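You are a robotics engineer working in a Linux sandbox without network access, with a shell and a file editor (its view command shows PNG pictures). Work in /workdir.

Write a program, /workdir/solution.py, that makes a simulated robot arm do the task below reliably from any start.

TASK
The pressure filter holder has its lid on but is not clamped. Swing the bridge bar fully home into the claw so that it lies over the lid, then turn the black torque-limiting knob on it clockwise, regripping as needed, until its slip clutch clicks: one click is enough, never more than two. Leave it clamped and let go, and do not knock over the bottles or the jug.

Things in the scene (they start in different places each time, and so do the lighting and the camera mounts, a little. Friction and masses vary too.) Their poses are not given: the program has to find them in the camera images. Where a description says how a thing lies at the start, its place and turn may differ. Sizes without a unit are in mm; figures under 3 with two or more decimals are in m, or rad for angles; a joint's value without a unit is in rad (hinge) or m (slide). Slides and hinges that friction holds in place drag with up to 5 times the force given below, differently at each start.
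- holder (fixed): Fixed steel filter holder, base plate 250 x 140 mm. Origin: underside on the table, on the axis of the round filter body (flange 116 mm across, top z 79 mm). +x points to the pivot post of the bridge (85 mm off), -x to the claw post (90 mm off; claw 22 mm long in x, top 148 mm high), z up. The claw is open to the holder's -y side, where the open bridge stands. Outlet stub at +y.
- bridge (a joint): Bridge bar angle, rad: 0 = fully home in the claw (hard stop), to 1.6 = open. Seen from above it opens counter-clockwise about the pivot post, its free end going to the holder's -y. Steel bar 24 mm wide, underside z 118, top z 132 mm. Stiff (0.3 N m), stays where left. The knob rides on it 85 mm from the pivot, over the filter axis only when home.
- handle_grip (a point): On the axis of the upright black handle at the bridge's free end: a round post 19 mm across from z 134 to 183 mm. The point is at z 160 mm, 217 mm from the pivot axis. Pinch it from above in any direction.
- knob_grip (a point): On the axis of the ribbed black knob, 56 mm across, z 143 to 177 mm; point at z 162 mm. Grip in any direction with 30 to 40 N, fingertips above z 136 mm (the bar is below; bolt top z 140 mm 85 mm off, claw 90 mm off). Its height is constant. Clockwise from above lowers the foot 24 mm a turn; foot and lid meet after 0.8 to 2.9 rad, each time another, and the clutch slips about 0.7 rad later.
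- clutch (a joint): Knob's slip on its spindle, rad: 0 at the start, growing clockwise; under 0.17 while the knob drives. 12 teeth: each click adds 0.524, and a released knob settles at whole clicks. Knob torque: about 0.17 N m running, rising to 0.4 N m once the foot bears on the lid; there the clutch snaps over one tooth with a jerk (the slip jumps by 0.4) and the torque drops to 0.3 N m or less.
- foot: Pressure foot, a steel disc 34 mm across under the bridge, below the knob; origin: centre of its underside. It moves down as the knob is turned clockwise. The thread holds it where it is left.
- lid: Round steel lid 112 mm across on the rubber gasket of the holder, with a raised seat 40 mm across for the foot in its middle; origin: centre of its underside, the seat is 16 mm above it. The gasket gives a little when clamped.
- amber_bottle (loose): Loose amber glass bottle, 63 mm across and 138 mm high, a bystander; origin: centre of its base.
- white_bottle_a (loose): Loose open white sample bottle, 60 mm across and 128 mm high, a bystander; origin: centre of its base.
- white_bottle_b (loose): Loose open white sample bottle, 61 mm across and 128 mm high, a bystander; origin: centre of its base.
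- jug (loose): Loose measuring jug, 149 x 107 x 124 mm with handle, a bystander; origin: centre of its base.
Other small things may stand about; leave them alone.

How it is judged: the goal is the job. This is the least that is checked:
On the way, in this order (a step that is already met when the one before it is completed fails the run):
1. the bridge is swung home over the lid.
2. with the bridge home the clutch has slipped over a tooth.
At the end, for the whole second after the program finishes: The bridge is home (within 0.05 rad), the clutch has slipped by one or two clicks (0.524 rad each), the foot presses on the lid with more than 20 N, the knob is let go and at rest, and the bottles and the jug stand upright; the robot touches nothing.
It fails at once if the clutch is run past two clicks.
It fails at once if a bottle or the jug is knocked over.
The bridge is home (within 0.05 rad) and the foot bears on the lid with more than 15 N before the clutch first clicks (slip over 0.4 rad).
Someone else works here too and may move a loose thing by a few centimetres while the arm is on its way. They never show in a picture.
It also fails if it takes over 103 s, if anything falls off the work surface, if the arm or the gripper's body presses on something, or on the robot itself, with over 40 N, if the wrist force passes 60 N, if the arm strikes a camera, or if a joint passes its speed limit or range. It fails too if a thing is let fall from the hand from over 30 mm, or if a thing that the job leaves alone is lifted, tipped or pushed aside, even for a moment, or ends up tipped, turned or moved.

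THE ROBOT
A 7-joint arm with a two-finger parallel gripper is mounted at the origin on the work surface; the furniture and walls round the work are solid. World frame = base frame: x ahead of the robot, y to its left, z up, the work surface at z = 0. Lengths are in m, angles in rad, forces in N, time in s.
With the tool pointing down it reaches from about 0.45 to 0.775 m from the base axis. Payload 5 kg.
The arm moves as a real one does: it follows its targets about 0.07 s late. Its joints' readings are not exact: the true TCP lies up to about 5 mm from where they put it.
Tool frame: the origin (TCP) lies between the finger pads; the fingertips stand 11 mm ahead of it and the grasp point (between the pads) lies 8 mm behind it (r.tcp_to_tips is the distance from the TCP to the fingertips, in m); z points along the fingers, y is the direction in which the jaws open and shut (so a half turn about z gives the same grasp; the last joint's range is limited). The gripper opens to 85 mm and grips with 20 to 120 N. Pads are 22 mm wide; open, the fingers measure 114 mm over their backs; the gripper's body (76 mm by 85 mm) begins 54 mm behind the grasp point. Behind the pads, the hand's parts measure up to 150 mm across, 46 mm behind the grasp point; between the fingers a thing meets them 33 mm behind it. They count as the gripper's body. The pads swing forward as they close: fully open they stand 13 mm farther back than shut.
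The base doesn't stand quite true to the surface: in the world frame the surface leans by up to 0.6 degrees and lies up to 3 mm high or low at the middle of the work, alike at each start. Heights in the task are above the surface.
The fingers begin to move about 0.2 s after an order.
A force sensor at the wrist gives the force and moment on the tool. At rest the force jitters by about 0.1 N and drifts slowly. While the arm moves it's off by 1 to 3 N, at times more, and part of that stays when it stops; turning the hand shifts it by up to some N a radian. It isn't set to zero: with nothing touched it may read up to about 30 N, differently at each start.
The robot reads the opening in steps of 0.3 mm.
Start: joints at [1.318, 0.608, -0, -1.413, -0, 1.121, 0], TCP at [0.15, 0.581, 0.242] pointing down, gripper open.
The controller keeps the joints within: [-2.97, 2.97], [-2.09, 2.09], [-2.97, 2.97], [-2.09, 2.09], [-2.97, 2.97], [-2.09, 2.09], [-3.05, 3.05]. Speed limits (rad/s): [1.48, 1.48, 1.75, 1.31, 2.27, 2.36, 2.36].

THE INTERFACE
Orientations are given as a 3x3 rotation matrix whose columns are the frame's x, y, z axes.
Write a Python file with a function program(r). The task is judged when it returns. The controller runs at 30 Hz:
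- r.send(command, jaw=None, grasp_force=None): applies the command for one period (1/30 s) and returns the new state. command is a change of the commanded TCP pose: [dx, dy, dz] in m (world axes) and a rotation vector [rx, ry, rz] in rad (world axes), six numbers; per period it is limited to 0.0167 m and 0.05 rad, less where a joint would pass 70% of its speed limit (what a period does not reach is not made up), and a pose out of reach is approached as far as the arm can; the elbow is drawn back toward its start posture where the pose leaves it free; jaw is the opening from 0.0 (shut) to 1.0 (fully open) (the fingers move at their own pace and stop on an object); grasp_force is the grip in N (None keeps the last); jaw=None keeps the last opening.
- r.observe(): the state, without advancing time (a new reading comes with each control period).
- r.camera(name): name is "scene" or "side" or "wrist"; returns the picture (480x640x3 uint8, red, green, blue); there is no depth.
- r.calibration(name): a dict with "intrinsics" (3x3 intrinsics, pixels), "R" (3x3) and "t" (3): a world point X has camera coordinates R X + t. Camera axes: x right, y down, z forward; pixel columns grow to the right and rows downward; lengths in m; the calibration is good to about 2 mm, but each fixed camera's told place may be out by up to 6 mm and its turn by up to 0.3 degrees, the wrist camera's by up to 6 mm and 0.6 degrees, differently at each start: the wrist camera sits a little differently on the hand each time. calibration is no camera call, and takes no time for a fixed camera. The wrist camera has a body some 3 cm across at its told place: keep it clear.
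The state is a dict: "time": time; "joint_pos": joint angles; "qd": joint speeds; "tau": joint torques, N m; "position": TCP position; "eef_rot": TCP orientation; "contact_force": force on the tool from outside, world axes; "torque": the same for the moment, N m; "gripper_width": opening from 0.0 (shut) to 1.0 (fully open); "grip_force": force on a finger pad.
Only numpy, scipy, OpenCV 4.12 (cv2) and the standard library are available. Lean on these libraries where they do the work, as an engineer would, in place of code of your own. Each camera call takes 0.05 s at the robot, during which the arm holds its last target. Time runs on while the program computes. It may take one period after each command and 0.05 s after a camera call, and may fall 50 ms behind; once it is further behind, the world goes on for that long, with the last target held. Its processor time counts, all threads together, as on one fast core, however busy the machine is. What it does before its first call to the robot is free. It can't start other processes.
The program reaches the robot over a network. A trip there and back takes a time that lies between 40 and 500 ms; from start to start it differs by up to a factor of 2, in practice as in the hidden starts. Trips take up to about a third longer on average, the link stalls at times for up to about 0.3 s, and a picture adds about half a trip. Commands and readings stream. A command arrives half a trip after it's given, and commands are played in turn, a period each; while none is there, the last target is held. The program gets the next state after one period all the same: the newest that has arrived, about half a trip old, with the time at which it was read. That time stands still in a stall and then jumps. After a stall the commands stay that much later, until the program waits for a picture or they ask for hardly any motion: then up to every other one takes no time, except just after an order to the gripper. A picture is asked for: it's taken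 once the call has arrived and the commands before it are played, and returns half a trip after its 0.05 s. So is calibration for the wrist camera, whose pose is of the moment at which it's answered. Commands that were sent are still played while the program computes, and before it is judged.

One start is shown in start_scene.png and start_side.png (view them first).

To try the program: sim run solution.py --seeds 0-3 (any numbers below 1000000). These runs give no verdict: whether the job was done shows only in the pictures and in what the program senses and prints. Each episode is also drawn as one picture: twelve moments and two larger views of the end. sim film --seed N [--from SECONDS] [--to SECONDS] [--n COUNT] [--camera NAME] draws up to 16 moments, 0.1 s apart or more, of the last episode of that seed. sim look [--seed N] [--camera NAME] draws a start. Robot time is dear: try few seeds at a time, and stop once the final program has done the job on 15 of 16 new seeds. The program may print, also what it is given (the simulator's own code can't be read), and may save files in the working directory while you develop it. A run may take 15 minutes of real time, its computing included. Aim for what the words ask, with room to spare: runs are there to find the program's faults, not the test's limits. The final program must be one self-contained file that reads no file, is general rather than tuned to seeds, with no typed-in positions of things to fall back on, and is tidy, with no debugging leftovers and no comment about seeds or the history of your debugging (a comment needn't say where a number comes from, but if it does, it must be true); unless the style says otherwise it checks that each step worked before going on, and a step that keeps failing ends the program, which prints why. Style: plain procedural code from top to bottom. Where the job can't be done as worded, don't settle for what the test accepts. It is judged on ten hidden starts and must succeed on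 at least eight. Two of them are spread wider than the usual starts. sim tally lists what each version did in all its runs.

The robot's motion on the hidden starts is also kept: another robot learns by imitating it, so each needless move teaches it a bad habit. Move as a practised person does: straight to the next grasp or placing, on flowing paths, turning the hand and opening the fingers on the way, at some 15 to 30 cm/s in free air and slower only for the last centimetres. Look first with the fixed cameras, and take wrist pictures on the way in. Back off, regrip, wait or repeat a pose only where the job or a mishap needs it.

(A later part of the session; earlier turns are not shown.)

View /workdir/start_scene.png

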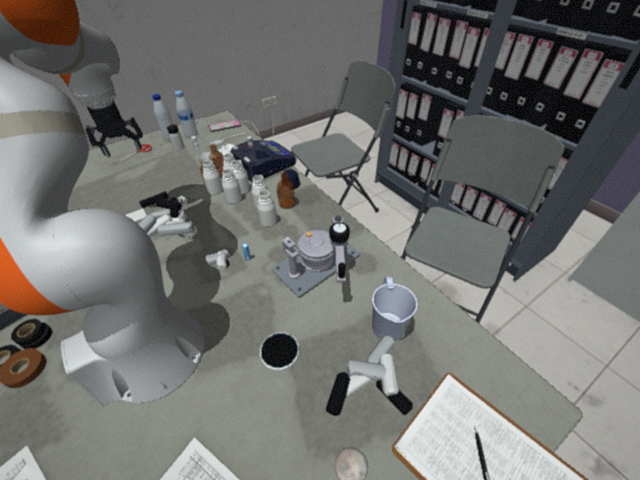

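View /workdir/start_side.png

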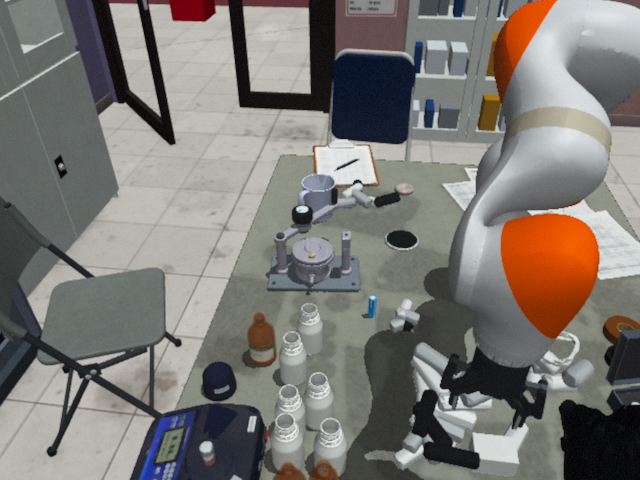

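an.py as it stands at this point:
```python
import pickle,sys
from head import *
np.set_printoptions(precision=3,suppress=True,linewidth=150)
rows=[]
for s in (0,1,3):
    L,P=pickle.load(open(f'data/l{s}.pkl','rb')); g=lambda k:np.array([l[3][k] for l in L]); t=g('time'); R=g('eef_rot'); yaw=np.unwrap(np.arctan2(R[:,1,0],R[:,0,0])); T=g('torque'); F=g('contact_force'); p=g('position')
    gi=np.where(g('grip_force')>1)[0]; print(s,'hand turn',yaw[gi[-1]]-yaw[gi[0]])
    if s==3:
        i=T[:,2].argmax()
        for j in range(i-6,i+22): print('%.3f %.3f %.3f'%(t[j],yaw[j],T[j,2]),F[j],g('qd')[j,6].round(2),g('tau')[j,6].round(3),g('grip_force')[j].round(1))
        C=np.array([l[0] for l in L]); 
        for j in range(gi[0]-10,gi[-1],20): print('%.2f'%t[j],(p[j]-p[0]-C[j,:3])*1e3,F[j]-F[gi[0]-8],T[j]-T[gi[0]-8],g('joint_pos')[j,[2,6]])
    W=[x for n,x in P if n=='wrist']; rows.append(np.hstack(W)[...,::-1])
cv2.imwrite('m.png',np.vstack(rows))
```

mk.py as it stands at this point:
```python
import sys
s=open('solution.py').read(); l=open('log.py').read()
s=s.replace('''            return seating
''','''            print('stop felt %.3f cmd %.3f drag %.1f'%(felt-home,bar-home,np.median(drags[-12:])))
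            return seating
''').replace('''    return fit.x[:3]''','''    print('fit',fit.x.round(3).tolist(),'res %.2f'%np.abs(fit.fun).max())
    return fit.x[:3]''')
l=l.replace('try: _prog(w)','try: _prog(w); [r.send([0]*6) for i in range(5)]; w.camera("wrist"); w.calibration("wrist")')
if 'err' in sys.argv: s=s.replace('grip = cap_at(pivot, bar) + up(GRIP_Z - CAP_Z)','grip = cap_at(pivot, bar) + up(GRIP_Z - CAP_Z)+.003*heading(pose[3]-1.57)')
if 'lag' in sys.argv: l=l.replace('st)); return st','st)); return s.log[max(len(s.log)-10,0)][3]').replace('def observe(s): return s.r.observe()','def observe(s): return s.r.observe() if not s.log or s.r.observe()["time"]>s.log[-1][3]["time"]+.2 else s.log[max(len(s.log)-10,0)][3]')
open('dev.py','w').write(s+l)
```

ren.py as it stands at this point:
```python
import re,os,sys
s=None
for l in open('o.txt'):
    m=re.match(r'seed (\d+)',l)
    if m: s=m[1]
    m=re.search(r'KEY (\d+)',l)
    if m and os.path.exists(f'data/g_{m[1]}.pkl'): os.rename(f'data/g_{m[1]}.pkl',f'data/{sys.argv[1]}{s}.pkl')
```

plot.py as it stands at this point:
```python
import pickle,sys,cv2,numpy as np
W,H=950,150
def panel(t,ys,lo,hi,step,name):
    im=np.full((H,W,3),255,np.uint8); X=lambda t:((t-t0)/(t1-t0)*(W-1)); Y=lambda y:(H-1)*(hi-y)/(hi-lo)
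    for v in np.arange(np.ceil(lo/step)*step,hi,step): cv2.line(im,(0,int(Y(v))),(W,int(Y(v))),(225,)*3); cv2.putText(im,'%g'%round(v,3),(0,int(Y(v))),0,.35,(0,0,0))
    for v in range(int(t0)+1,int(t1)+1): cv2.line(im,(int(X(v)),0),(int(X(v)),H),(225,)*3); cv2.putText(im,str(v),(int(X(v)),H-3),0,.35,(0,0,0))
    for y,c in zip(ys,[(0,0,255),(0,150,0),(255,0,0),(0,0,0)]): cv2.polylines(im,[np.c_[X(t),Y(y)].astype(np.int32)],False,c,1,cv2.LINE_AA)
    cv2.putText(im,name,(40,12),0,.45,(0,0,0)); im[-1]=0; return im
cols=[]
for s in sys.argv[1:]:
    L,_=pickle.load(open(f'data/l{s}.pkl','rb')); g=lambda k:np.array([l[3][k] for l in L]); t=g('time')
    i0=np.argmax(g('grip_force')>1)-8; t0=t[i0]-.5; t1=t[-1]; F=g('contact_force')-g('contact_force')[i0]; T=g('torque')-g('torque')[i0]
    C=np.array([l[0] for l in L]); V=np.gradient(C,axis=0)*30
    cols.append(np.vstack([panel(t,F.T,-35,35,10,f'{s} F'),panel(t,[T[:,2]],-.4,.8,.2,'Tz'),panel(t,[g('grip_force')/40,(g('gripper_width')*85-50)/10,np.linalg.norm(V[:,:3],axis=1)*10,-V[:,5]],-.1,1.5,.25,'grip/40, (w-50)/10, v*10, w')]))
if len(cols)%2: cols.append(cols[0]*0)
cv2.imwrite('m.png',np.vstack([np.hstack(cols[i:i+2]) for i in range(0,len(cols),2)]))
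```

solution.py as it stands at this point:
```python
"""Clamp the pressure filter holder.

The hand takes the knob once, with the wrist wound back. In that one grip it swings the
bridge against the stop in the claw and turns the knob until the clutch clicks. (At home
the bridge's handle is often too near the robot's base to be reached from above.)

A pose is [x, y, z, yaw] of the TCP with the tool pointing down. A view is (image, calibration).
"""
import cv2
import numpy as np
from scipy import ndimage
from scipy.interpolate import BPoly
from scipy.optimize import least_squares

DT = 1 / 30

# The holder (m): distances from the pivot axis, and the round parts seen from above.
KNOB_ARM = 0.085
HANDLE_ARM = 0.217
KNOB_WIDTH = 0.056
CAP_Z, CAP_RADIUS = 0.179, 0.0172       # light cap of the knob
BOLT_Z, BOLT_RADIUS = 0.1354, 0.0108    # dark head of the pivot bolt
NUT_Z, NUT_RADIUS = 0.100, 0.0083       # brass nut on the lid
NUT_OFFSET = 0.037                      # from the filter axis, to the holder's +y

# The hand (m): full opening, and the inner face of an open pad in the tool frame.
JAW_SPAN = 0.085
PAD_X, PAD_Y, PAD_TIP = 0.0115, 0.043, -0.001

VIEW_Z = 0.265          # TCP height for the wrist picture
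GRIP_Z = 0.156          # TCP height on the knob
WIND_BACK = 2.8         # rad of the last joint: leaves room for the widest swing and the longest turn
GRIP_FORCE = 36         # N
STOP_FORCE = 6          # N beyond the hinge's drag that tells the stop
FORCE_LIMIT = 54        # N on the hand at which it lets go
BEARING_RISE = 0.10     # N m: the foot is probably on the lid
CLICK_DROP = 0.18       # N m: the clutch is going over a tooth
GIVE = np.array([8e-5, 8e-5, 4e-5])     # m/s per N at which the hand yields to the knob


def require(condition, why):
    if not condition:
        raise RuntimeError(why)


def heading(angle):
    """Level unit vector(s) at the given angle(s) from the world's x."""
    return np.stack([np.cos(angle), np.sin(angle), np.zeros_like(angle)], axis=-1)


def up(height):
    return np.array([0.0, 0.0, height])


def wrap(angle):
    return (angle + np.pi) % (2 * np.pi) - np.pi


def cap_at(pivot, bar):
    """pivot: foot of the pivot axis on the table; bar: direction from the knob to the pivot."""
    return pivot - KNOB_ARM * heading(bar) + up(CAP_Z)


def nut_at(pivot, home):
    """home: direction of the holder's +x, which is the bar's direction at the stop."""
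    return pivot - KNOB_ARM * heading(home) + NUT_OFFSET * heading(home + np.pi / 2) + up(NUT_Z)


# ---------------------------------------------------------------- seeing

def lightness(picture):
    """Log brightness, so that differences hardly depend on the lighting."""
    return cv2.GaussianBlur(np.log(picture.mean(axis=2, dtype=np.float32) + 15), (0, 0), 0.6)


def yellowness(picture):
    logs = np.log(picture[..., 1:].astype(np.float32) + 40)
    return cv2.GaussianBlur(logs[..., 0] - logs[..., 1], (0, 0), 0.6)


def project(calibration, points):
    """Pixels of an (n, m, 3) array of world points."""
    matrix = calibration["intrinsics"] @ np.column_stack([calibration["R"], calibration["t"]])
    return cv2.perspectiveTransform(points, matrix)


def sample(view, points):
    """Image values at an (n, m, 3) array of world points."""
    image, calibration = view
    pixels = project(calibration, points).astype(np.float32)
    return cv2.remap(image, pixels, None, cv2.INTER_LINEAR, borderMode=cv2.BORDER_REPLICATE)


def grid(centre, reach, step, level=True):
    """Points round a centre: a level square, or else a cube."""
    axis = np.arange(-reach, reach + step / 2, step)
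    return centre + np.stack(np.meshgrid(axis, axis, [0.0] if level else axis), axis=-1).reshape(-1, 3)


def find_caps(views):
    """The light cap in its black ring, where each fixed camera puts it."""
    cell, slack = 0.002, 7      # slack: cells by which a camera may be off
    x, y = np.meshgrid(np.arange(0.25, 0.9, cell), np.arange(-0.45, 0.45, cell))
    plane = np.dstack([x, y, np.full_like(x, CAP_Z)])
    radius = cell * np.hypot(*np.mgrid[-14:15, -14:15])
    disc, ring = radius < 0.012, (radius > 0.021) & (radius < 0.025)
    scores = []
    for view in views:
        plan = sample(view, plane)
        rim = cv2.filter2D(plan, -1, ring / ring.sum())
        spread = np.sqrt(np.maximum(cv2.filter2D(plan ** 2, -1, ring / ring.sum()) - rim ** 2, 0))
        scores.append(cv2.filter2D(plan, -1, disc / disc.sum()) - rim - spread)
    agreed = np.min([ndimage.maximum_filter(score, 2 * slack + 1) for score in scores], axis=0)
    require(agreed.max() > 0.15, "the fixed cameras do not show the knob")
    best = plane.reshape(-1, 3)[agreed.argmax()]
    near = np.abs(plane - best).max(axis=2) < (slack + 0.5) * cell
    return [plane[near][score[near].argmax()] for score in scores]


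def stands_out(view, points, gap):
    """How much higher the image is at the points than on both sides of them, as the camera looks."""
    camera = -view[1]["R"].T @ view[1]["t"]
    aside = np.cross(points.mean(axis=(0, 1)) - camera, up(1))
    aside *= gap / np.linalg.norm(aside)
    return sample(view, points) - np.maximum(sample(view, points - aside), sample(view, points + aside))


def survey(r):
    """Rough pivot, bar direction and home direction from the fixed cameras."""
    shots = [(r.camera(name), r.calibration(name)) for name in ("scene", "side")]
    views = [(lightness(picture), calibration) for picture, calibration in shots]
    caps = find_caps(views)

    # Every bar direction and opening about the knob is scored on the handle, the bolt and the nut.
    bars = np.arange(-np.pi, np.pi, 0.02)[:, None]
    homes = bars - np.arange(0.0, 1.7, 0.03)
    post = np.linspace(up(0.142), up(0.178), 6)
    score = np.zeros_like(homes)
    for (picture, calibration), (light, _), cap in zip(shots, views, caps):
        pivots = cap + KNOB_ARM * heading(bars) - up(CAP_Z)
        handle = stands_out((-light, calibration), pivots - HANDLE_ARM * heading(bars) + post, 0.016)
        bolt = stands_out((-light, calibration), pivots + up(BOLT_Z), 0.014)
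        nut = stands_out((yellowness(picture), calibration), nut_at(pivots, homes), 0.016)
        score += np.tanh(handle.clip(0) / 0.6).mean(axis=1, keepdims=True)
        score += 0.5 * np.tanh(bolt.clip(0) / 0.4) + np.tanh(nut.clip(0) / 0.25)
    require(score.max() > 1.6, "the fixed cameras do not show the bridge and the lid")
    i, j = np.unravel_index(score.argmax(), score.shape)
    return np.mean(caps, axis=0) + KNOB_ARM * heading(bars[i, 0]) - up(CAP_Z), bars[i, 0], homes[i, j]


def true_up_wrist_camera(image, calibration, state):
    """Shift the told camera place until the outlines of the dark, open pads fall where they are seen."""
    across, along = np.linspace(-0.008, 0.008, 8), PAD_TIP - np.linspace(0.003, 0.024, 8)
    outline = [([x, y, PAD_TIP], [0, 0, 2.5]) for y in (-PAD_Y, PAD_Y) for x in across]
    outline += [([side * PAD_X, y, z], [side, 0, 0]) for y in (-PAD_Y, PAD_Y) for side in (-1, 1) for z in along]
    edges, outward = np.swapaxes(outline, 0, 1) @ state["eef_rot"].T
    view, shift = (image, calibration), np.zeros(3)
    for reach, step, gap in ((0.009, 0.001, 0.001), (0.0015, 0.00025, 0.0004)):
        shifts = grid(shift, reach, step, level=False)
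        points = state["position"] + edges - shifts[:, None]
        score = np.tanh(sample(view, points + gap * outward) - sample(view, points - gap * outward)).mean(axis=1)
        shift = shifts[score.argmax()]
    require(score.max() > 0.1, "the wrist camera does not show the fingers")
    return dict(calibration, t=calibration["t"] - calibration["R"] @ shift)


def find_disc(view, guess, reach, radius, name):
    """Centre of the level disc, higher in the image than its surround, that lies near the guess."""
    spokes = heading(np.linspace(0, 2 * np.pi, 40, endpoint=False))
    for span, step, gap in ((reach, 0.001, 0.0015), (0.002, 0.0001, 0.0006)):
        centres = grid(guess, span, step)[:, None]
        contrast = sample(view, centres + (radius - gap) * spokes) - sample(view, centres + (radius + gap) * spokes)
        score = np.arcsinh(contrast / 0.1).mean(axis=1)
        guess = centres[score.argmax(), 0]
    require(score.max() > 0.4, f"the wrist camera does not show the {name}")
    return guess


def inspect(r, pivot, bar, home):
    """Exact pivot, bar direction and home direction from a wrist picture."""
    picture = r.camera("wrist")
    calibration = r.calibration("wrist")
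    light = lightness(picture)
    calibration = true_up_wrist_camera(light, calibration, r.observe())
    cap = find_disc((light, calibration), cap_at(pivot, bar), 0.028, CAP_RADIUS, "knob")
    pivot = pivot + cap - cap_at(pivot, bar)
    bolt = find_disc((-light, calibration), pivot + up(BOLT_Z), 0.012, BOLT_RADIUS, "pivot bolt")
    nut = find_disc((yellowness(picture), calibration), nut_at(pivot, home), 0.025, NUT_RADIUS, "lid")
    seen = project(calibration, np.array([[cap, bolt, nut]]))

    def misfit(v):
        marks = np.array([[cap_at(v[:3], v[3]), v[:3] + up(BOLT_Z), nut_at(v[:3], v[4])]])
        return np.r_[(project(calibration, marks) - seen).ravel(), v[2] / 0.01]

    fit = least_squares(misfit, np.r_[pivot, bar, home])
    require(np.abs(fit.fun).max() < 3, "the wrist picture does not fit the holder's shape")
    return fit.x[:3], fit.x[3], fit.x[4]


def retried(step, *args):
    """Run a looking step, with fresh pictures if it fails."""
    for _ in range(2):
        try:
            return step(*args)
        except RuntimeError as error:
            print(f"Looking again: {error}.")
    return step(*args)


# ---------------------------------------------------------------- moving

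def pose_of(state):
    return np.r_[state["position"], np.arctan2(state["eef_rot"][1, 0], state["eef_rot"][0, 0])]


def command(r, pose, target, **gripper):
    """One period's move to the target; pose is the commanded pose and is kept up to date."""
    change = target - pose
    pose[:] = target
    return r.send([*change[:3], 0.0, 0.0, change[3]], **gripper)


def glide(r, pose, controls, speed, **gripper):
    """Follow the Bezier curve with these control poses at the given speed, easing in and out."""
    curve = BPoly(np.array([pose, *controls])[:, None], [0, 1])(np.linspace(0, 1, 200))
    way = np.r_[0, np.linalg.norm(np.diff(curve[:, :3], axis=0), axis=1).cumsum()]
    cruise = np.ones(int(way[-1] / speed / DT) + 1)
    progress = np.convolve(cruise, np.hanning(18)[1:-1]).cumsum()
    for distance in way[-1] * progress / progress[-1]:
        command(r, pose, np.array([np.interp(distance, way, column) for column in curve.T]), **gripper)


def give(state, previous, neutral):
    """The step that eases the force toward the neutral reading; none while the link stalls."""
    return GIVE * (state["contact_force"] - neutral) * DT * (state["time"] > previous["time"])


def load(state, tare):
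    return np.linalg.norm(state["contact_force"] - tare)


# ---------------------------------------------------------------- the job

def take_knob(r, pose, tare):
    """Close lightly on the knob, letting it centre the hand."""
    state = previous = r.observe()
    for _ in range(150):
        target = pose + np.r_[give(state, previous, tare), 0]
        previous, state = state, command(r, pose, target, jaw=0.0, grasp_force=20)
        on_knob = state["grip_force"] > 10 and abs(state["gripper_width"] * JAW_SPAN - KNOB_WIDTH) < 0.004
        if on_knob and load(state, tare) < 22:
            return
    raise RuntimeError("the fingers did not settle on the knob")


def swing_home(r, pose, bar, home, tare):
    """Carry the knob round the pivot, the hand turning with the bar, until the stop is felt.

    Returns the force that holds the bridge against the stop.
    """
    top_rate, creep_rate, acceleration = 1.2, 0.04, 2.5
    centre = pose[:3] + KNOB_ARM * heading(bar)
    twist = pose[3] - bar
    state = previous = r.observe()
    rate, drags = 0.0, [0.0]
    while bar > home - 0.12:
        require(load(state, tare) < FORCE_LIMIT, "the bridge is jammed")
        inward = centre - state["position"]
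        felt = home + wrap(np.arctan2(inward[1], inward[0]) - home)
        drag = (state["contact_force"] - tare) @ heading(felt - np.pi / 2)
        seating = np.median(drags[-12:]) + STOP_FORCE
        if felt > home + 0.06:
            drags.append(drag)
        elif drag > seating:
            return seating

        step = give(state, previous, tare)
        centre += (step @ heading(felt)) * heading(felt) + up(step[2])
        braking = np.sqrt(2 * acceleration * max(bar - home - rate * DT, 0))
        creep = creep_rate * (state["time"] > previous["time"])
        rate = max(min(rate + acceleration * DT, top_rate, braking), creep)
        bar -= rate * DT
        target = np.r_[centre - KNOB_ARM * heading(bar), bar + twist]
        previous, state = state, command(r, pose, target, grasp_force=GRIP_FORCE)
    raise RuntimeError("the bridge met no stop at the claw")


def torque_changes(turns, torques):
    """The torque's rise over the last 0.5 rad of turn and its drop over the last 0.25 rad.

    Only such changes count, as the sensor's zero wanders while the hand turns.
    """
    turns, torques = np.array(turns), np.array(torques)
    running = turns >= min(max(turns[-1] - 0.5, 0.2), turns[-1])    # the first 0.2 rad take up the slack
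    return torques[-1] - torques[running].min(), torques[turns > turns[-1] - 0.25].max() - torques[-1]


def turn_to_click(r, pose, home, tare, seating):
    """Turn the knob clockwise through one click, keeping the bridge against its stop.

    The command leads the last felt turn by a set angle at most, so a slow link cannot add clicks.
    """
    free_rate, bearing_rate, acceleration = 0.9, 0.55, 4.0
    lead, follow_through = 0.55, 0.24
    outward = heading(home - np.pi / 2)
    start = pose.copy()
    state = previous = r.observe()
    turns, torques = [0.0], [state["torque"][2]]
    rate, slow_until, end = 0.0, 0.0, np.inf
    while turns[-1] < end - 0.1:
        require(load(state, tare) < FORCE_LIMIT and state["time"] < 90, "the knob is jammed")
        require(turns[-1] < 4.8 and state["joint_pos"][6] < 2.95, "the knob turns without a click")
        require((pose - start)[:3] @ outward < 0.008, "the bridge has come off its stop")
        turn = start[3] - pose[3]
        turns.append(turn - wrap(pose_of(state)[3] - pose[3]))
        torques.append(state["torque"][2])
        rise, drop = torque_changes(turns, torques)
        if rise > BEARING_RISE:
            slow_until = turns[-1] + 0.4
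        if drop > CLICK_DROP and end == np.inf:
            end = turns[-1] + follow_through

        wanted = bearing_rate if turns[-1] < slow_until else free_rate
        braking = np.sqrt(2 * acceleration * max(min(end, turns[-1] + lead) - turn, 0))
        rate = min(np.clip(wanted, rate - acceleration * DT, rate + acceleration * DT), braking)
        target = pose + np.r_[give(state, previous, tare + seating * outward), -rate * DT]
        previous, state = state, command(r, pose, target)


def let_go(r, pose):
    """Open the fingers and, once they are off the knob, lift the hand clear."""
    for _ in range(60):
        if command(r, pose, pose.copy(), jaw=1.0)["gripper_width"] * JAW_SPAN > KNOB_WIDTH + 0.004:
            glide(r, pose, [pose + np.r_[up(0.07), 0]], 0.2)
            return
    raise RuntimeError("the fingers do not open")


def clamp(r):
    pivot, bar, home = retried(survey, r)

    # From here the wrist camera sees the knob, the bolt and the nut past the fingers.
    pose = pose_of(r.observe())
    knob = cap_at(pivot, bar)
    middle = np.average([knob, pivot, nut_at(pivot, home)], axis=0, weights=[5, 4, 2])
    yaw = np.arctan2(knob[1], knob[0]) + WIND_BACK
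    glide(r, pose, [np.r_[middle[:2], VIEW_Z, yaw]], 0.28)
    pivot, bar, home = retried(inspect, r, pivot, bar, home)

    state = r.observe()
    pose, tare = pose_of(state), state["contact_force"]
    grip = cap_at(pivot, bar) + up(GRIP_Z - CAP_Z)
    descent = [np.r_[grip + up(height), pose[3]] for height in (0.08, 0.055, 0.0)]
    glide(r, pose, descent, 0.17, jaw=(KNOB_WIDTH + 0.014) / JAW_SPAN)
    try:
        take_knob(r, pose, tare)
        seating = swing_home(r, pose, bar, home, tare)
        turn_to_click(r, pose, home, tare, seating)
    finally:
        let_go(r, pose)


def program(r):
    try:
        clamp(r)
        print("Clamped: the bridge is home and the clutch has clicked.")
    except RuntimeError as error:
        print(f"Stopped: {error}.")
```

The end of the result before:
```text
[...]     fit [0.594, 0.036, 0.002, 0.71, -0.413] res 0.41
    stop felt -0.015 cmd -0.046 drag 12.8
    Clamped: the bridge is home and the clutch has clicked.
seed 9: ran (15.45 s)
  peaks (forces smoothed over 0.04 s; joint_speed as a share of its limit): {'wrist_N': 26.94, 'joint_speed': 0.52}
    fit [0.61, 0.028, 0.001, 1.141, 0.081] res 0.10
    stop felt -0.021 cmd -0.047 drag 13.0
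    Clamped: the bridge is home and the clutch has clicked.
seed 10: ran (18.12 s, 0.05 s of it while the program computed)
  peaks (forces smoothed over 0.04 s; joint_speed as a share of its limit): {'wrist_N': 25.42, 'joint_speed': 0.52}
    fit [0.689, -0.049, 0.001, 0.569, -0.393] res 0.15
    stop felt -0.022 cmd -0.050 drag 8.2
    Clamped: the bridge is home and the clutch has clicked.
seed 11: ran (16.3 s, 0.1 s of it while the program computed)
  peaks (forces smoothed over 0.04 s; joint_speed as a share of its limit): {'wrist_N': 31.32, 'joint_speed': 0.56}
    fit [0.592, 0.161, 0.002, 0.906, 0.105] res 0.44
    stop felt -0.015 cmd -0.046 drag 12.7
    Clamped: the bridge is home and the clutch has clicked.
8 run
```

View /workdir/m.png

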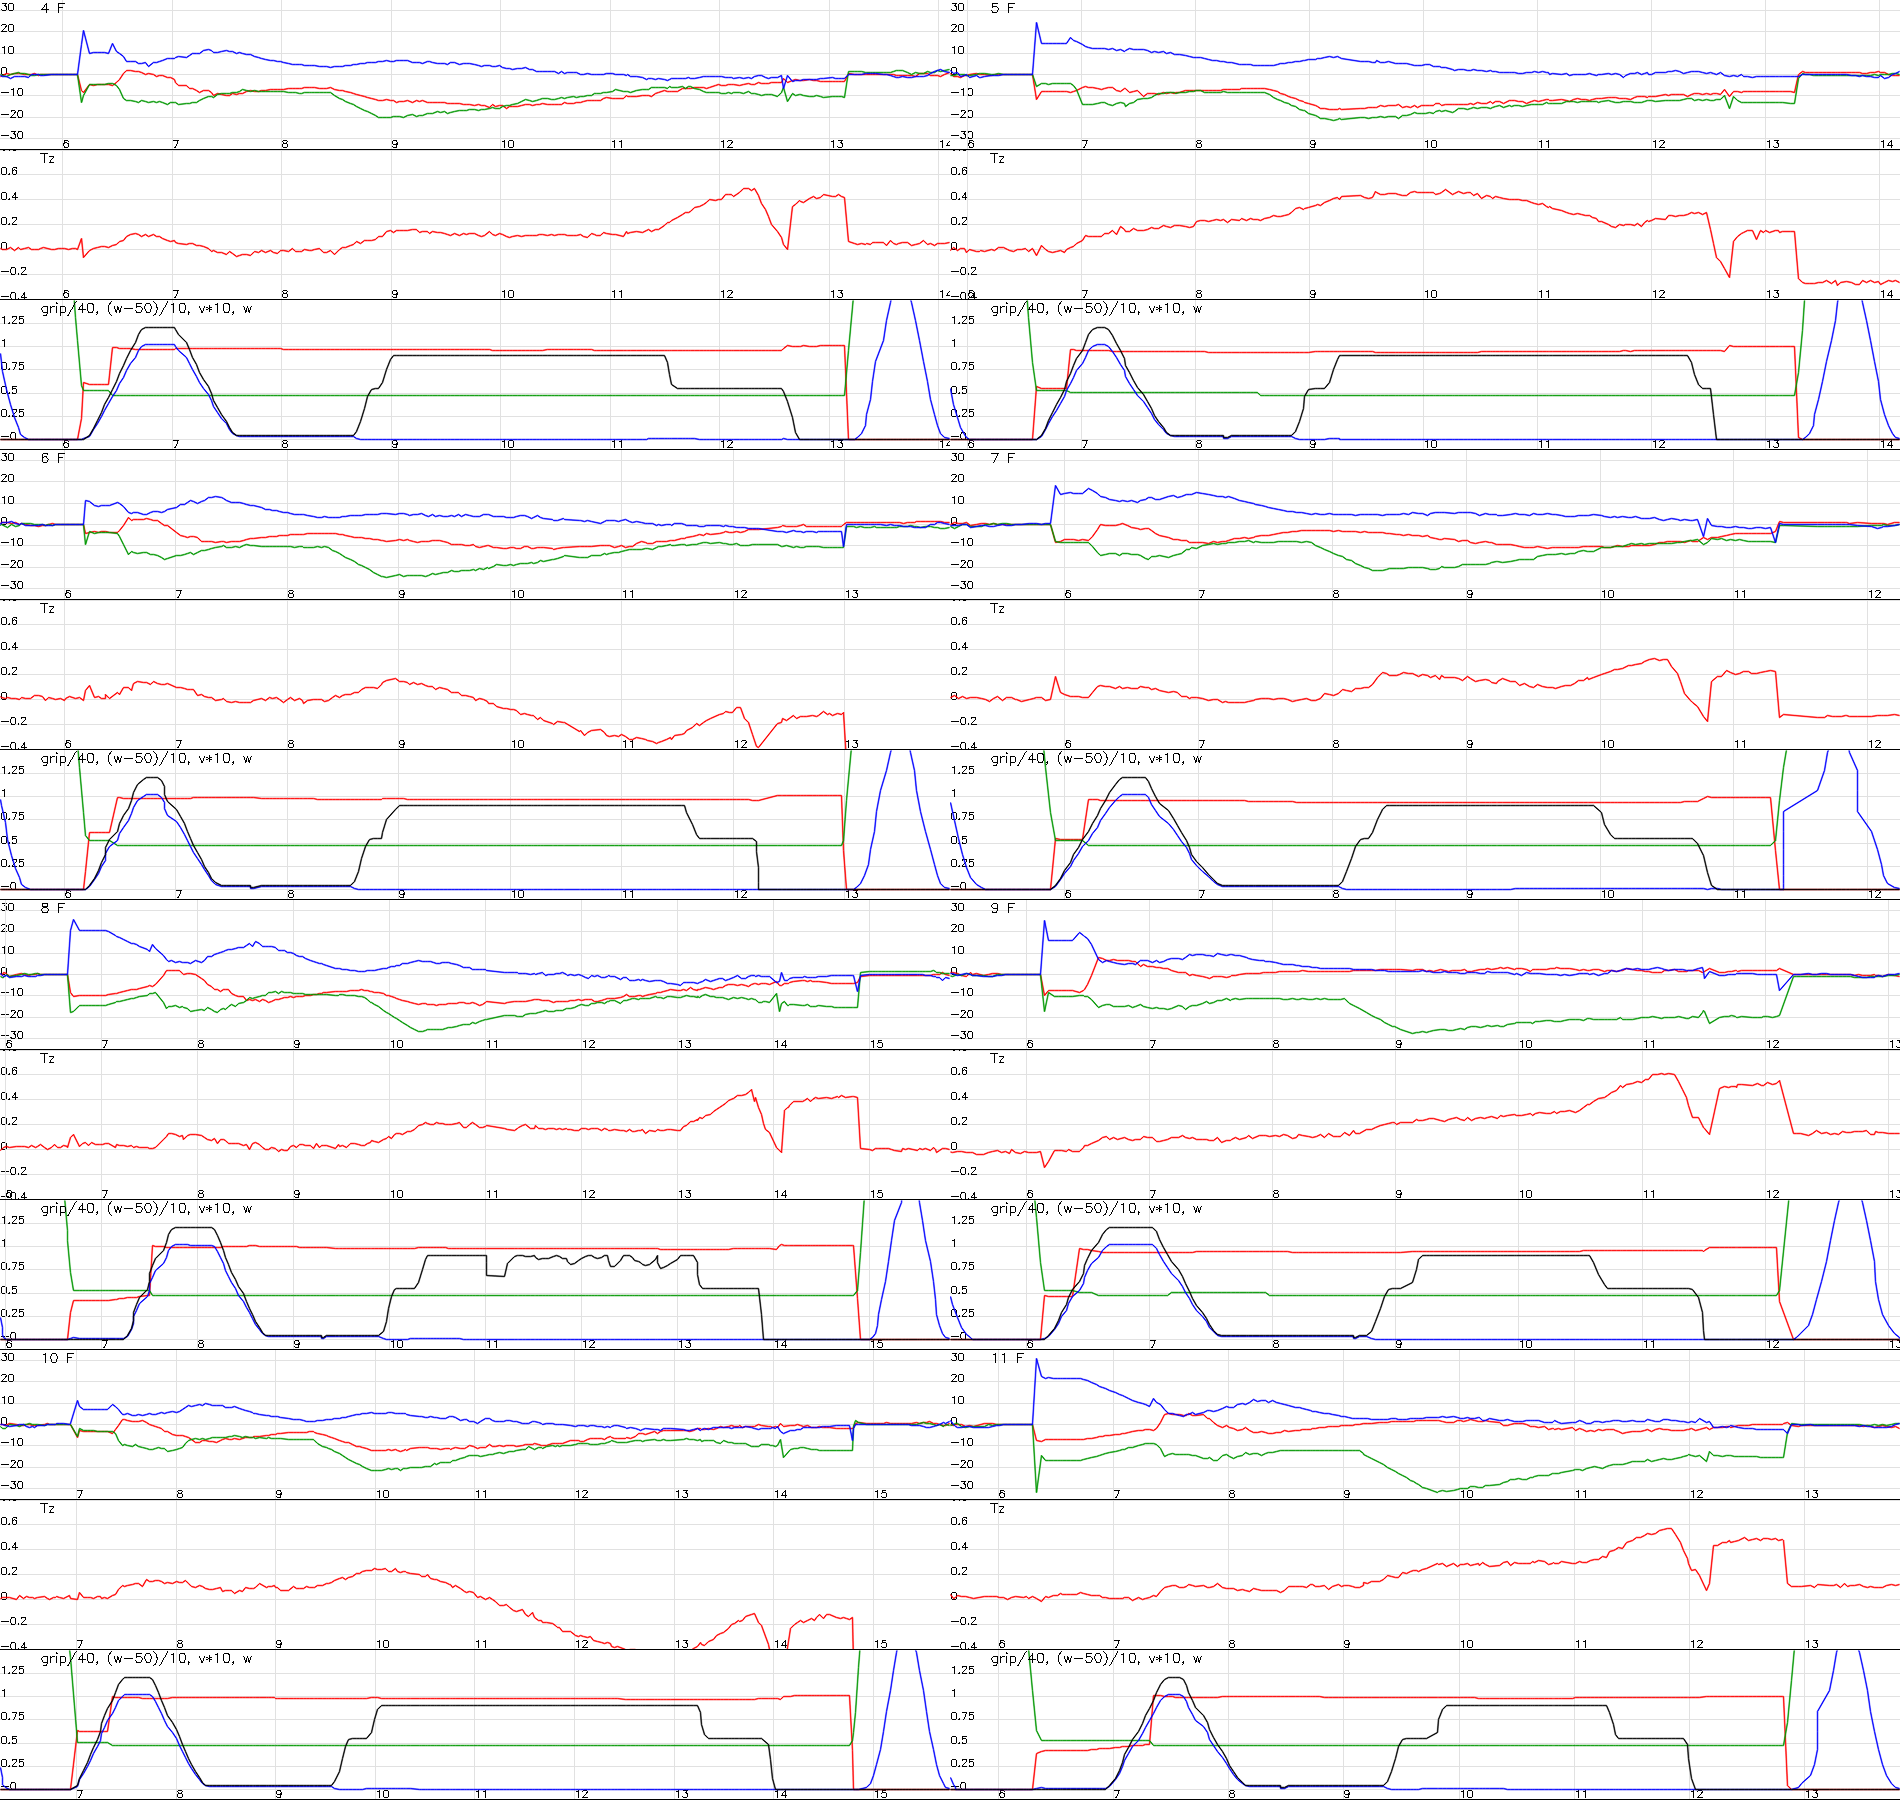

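```bash
cd /workdir; cat > an.py <<'E'
import pickle,sys
from solution import *
import solution as S
np.set_printoptions(precision=2,suppress=True,linewidth=170)
def pointer(im,cal,st,guess):
    l=lightness(im); cal=true_up_wrist_camera(l,cal,st); c=find_disc((l,cal),guess,.03,CAP_RADIUS,'k'); a=np.arange(0,6.283,.01)
    v=sample((l,cal),c+heading(a)[:,None]*np.linspace(.007,.013,6)[None,:,None]).mean(1); v=ndimage.gaussian_filter1d(v,6,mode='wrap')-ndimage.median_filter(v,90,mode='wrap')
    return a[v.argmin()],c
for s in sys.argv[1:]:
    L,P=pickle.load(open(f'data/l{s}.pkl','rb')); g=lambda k:np.array([l[3][k] for l in L]); t=g('time'); R=g('eef_rot'); yaw=-np.unwrap(np.arctan2(R[:,1,0],R[:,0,0])); T=g('torque')[:,2]; F=g('contact_force')
    gi=np.where(g('grip_force')>1)[0]; i0=max(i for i,l in enumerate(L) if l[2]==36); i1=gi[-1]
    y=yaw[i0:i1];q=T[i0:i1]; out=[]
    for w in(.15,.2,.25):
        d=np.array([q[:i+1][y[:i+1]>y[i]-w].max()-q[i] for i in range(len(y))]); c=np.argmax(d>.2); out+=[d[y<y[c]-.15].max(),d.max()]
    W=[x for n,x in P if n=='wrist']; C=[i for i,(n,x) in enumerate(P) if n=='wrist_cal']; pos=g('position')
    a0,_=pointer(W[0],P[C[0]][1],P[C[0]+1][1],np.r_[pos[gi[0],:2],.18]); a1,c1=pointer(W[-1],P[C[-1]][1],P[C[-1]+1][1],np.r_[pos[-1,:2],.18])
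    print(s,'grasp F tool',(F[gi[0]+4]-F[gi[0]-6])@R[gi[0]],'drops',np.array(out),'click at %.2f end +%.2f'%(y[c]-y[0],y[-1]-y[c]),'gaps',np.sort(np.diff(t[gi[0]:]))[-3:],'springback %.2f'%wrap(a1-a0+yaw[i1]-yaw[gi[0]]),'held T %.2f'%(T[i1-6:i1-1].mean()-T[i1+3:i1+8].mean()), 'q7 %.2f'%g('joint_pos')[i1,6])
E
python3 an.py 4 5 6 7 8 9 10 11
```

```bash
cd /workdir; cp $(ls -t pics/film_*_11.png | head -1) f.png
```

View /workdir/f.png

```text
4 grasp F tool [  2.62  -6.15 -10.04] drops [0.04 0.45 0.05 0.5  0.05 0.5 ] click at 2.83 end +0.24 gaps [0.07 0.07 0.08] springback 0.15 held T 0.39 q7 1.25
5 grasp F tool [  4.65  -7.79 -14.53] drops [0.07 0.45 0.08 0.52 0.1  0.52] click at 2.83 end +0.28 gaps [0.07 0.08 0.17] springback 0.24 held T 0.42 q7 0.99
6 grasp F tool [ 1.95 -4.93 -8.67] drops [0.07 0.33 0.11 0.33 0.11 0.33] click at 2.70 end +0.24 gaps [0.08 0.13 0.18] springback 0.16 held T 0.38 q7 0.88
7 grasp F tool [  4.59  -9.98 -14.42] drops [0.05 0.45 0.06 0.5  0.07 0.51] click at 1.85 end +0.22 gaps [0.08 0.1  0.26] springback 0.15 held T 0.34 q7 0.11
8 grasp F tool [  3.68 -17.05 -20.63] drops [0.04 0.47 0.04 0.51 0.04 0.51] click at 2.81 end +0.29 gaps [0.1  0.1  0.18] springback 0.24 held T 0.42 q7 1.43
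9 grasp F tool [  3.05 -12.2  -15.89] drops [0.02 0.43 0.02 0.49 0.02 0.5 ] click at 1.74 end +0.23 gaps [0.08 0.09 0.11] springback 0.16 held T 0.41 q7 0.20
10 grasp F tool [ 1.53 -4.19 -6.72] drops [0.08 0.41 0.1  0.48 0.12 0.48] click at 3.31 end +0.24 gaps [0.08 0.09 0.13] springback 0.16 held T 0.38 q7 1.66
11 grasp F tool [  4.16 -17.88 -21.74] drops [0.03 0.38 0.03 0.5  0.03 0.5 ] click at 1.72 end +0.24 gaps [0.09 0.1  0.11] springback 0.19 held T 0.37 q7 -0.04
```

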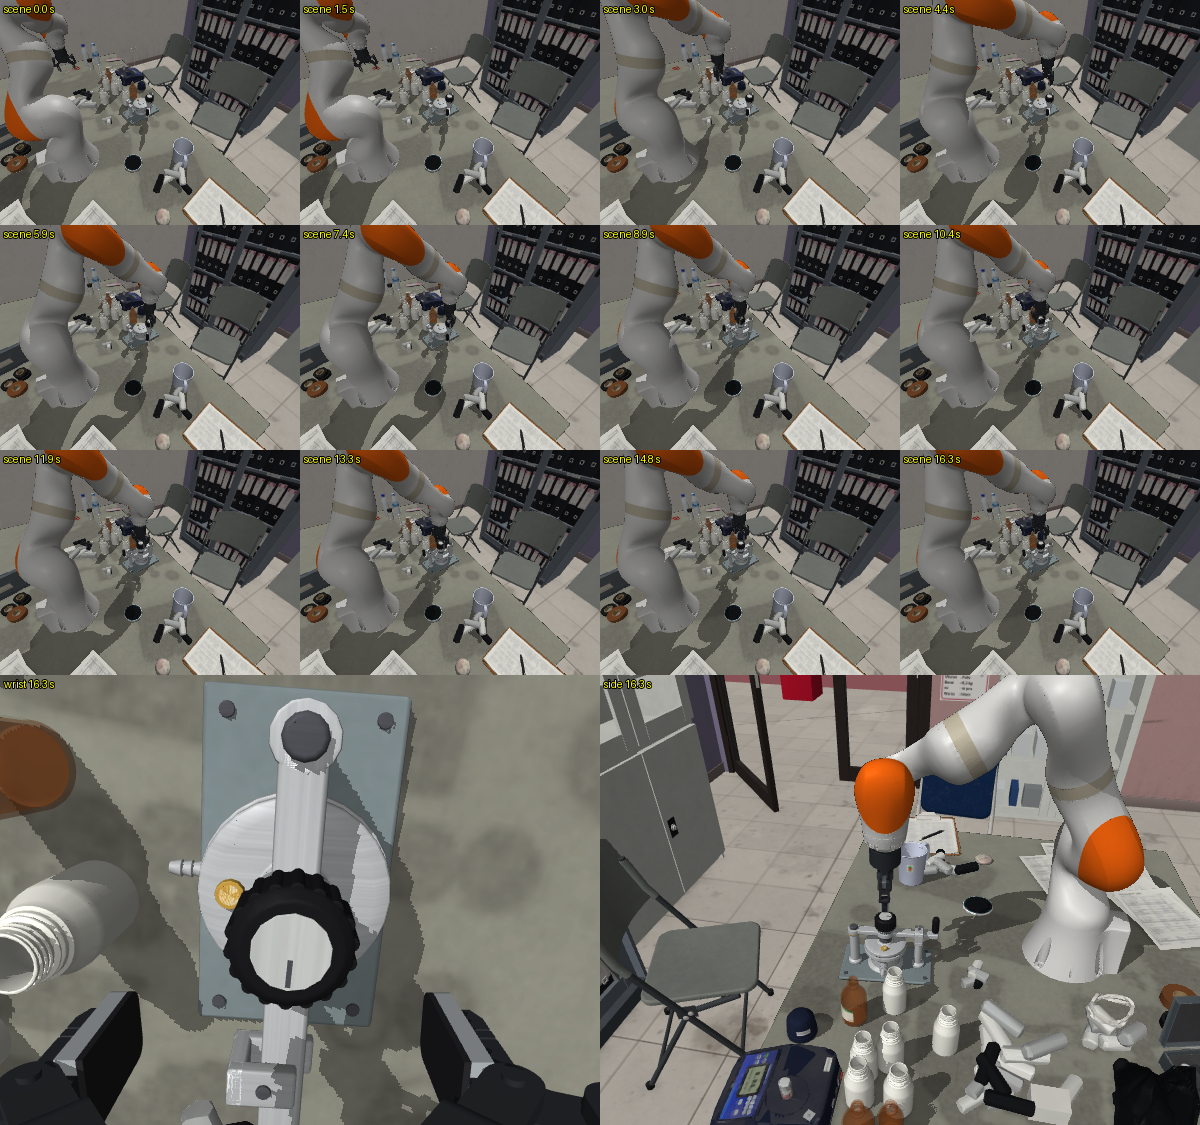

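```bash
cd /workdir; python3 - <<'E'
s=open('solution.py').read()
a=s.index('def torque_changes'); b=s.index('def turn_to_click')
s=s[:a]+'''def torque_changes(turns, torques):
    """Over the last 0.5 rad of turn: how far the torque has risen, and how far it has dropped sharply.

    Only such changes count, as the sensor's zero wanders while the hand turns.
    """
    since = turns[-1] - np.array(turns)
    gained = torques[-1] - np.array(torques)
    running = since <= np.clip(turns[-1] - 0.2, 0, 0.5)     # the first 0.2 rad take up the slack
    return gained[running].max(), (-gained - TORQUE_WANDER * since)[since < 0.5].max()


'''+s[b:]
s=s.replace('''CLICK_DROP = 0.18       # N m: the clutch is going over a tooth
''','''CLICK_DROP = 0.14       # N m: the clutch is going over a tooth
TORQUE_WANDER = 0.45    # N m per rad of turn by which the sensor's zero may shift
''').replace('lead, follow_through = 0.55, 0.24','lead, follow_through = 0.62, 0.22').replace('= 0.0, 0.0, np.inf','= 0.0, -np.inf, np.inf')
s=s.replace('''0.0115, 0.043, -0.001
''','''0.0115, 0.043, -0.001
SIGHT_TRIM = -0.0008    # along the tool's y: takes out a steady bias of sighting by the pads
''').replace('''    return dict(calibration, t=''','''    shift = shift + SIGHT_TRIM * state["eef_rot"][:, 1]
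    return dict(calibration, t=''').replace('''    picture = r.camera("wrist")
    calibration = r.calibration("wrist")
''','''    calibration = r.calibration("wrist")    # asked first, so that the arm has settled for the picture
    picture = r.camera("wrist")
''')
open('solution.py','w').write(s)
E
cat > fov.py <<'E'
from solution import *
import pickle
_,cal,st=pickle.load(open('data/w0.pkl','rb'))[0]
for home in(-1,-.6,0,.3,.7):
  row=[]
  for sw in(.5,1,1.5):
    p=np.array([.6,0,0]);bar=home+sw;k=cap_at(p,bar);n=nut_at(p,home);m=np.average([k,p,n],axis=0,weights=[5,4,2]);m[2]=VIEW_Z;y=np.arctan2(k[1],k[0])+2.8
    R=np.c_[heading(y),heading(y-np.pi/2),up(-1)]
    row.append(project(cal,((np.array([k,p+up(BOLT_Z),n])-m)@R@st['eef_rot'].T+st['position'])[None])[0].round().astype(int).tolist())
  print(home,row)
E
python3 fov.py
F='grep -v -e KEY -e drawn -e printed o.txt'
python3 mk.py err; sim run dev.py --seeds 1-2 > o.txt; $F; python3 ren.py l; python3 mk.py lag; sim run dev.py --seeds 10-10 > o.txt; $F; python3 ren.py l;  python3 mk.py; sim run dev.py --seeds 12-14 > o.txt; $F; python3 ren.py l; sed -i 's/-.4,.8,.2/-.8,.8,.2/' plot.py; python3 plot.py 1 2 10 12 13 14; python3 an.py 12 13 14
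```

View /workdir/m.png

```text
-1 [[[275, 158], [244, 303], [398, 216]], [[211, 165], [287, 303], [433, 205]], [[163, 205], [323, 282], [462, 173]]]
-0.6 [[[234, 173], [287, 314], [394, 168]], [[182, 206], [326, 297], [422, 141]], [[160, 259], [347, 263], [436, 101]]]
0 [[[199, 223], [350, 296], [347, 110]], [[182, 275], [368, 260], [356, 72]], [[194, 325], [363, 224], [349, 33]]]
0.3 [[[196, 252], [373, 274], [312, 96]], [[198, 304], [377, 236], [310, 58]], [[222, 346], [362, 203], [295, 23]]]
0.7 [[[208, 286], [390, 236], [264, 97]], [[228, 331], [378, 202], [251, 62]], [[264, 361], [350, 179], [228, 34]]]
seed 1: ran (16.91 s)
  peaks (forces smoothed over 0.04 s; joint_speed as a share of its limit): {'wrist_N': 42.54, 'joint_speed': 0.52}
    fit [0.62, 0.047, 0.001, 0.946, 0.074] res 0.20
    stop felt -0.016 cmd -0.044 drag 13.2
    Clamped: the bridge is home and the clutch has clicked.
seed 2: ran (15.02 s)
  peaks (forces smoothed over 0.04 s; joint_speed as a share of its limit): {'wrist_N': 37.33, 'joint_speed': 0.53}
    fit [0.648, -0.003, 0.001, 0.615, -0.388] res 0.13
    stop felt 0.026 cmd -0.004 drag 8.3
    Clamped: the bridge is home and the clutch has clicked.
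2 run
seed 10: ran (19.57 s, 0.05 s of it while the program computed)
  peaks (forces smoothed over 0.04 s; joint_speed as a share of its limit): {'wrist_N': 33.16, 'joint_speed': 0.52}
    fit [0.689, -0.05, 0.001, 0.566, -0.395] res 0.05
    stop felt -0.031 cmd -0.070 drag 8.2
    Clamped: the bridge is home and the clutch has clicked.
1 run
seed 12: ran (17.27 s, 0.05 s of it while the program computed)
  peaks (forces smoothed over 0.04 s; joint_speed as a share of its limit): {'wrist_N': 22.75, 'joint_speed': 0.53}
    fit [0.61, 0.005, 0.001, 0.591, -0.296] res 0.23
    stop felt -0.029 cmd -0.051 drag 7.6
    Clamped: the bridge is home and the clutch has clicked.
seed 13: ran (14.06 s)
  peaks (forces smoothed over 0.04 s; joint_speed as a share of its limit): {'wrist_N': 23.67, 'joint_speed': 0.52}; upsets: ['amber_bottle was moved 32 mm at 6.2 s']
    fit [0.686, 0.067, 0.001, 0.44, -0.337] res 0.29
    stop felt -0.013 cmd -0.039 drag 6.8
    Clamped: the bridge is home and the clutch has clicked.
seed 14: ran (15.23 s, 0.05 s of it while the program computed)
  peaks (forces smoothed over 0.04 s; joint_speed as a share of its limit): {'wrist_N': 19.76, 'joint_speed': 0.52}
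    fit [0.621, 0.066, 0.001, 1.256, 0.234] res 0.07
    stop felt -0.025 cmd -0.045 drag 7.2
    Clamped: the bridge is home and the clutch has clicked.
3 run
12 grasp F tool [ 1.24  2.72 -5.47] drops [0.03 0.41 0.03 0.5  0.03 0.5 ] click at 3.10 end +0.22 gaps [0.07 0.07 0.09] springback 0.12 held T 0.36 q7 1.40
13 grasp F tool [ 2.73 -3.26 -7.86] drops [0.08 0.47 0.09 0.48 0.13 0.49] click at 1.71 end +0.20 gaps [0.09 0.12 0.16] springback 0.16 held T 0.38 q7 -0.14
14 grasp F tool [ 1.3   3.27 -5.36] drops [0.04 0.42 0.04 0.49 0.04 0.49] click at 2.45 end +0.22 gaps [0.06 0.07 0.08] springback 0.13 held T 0.37 q7 0.83
```

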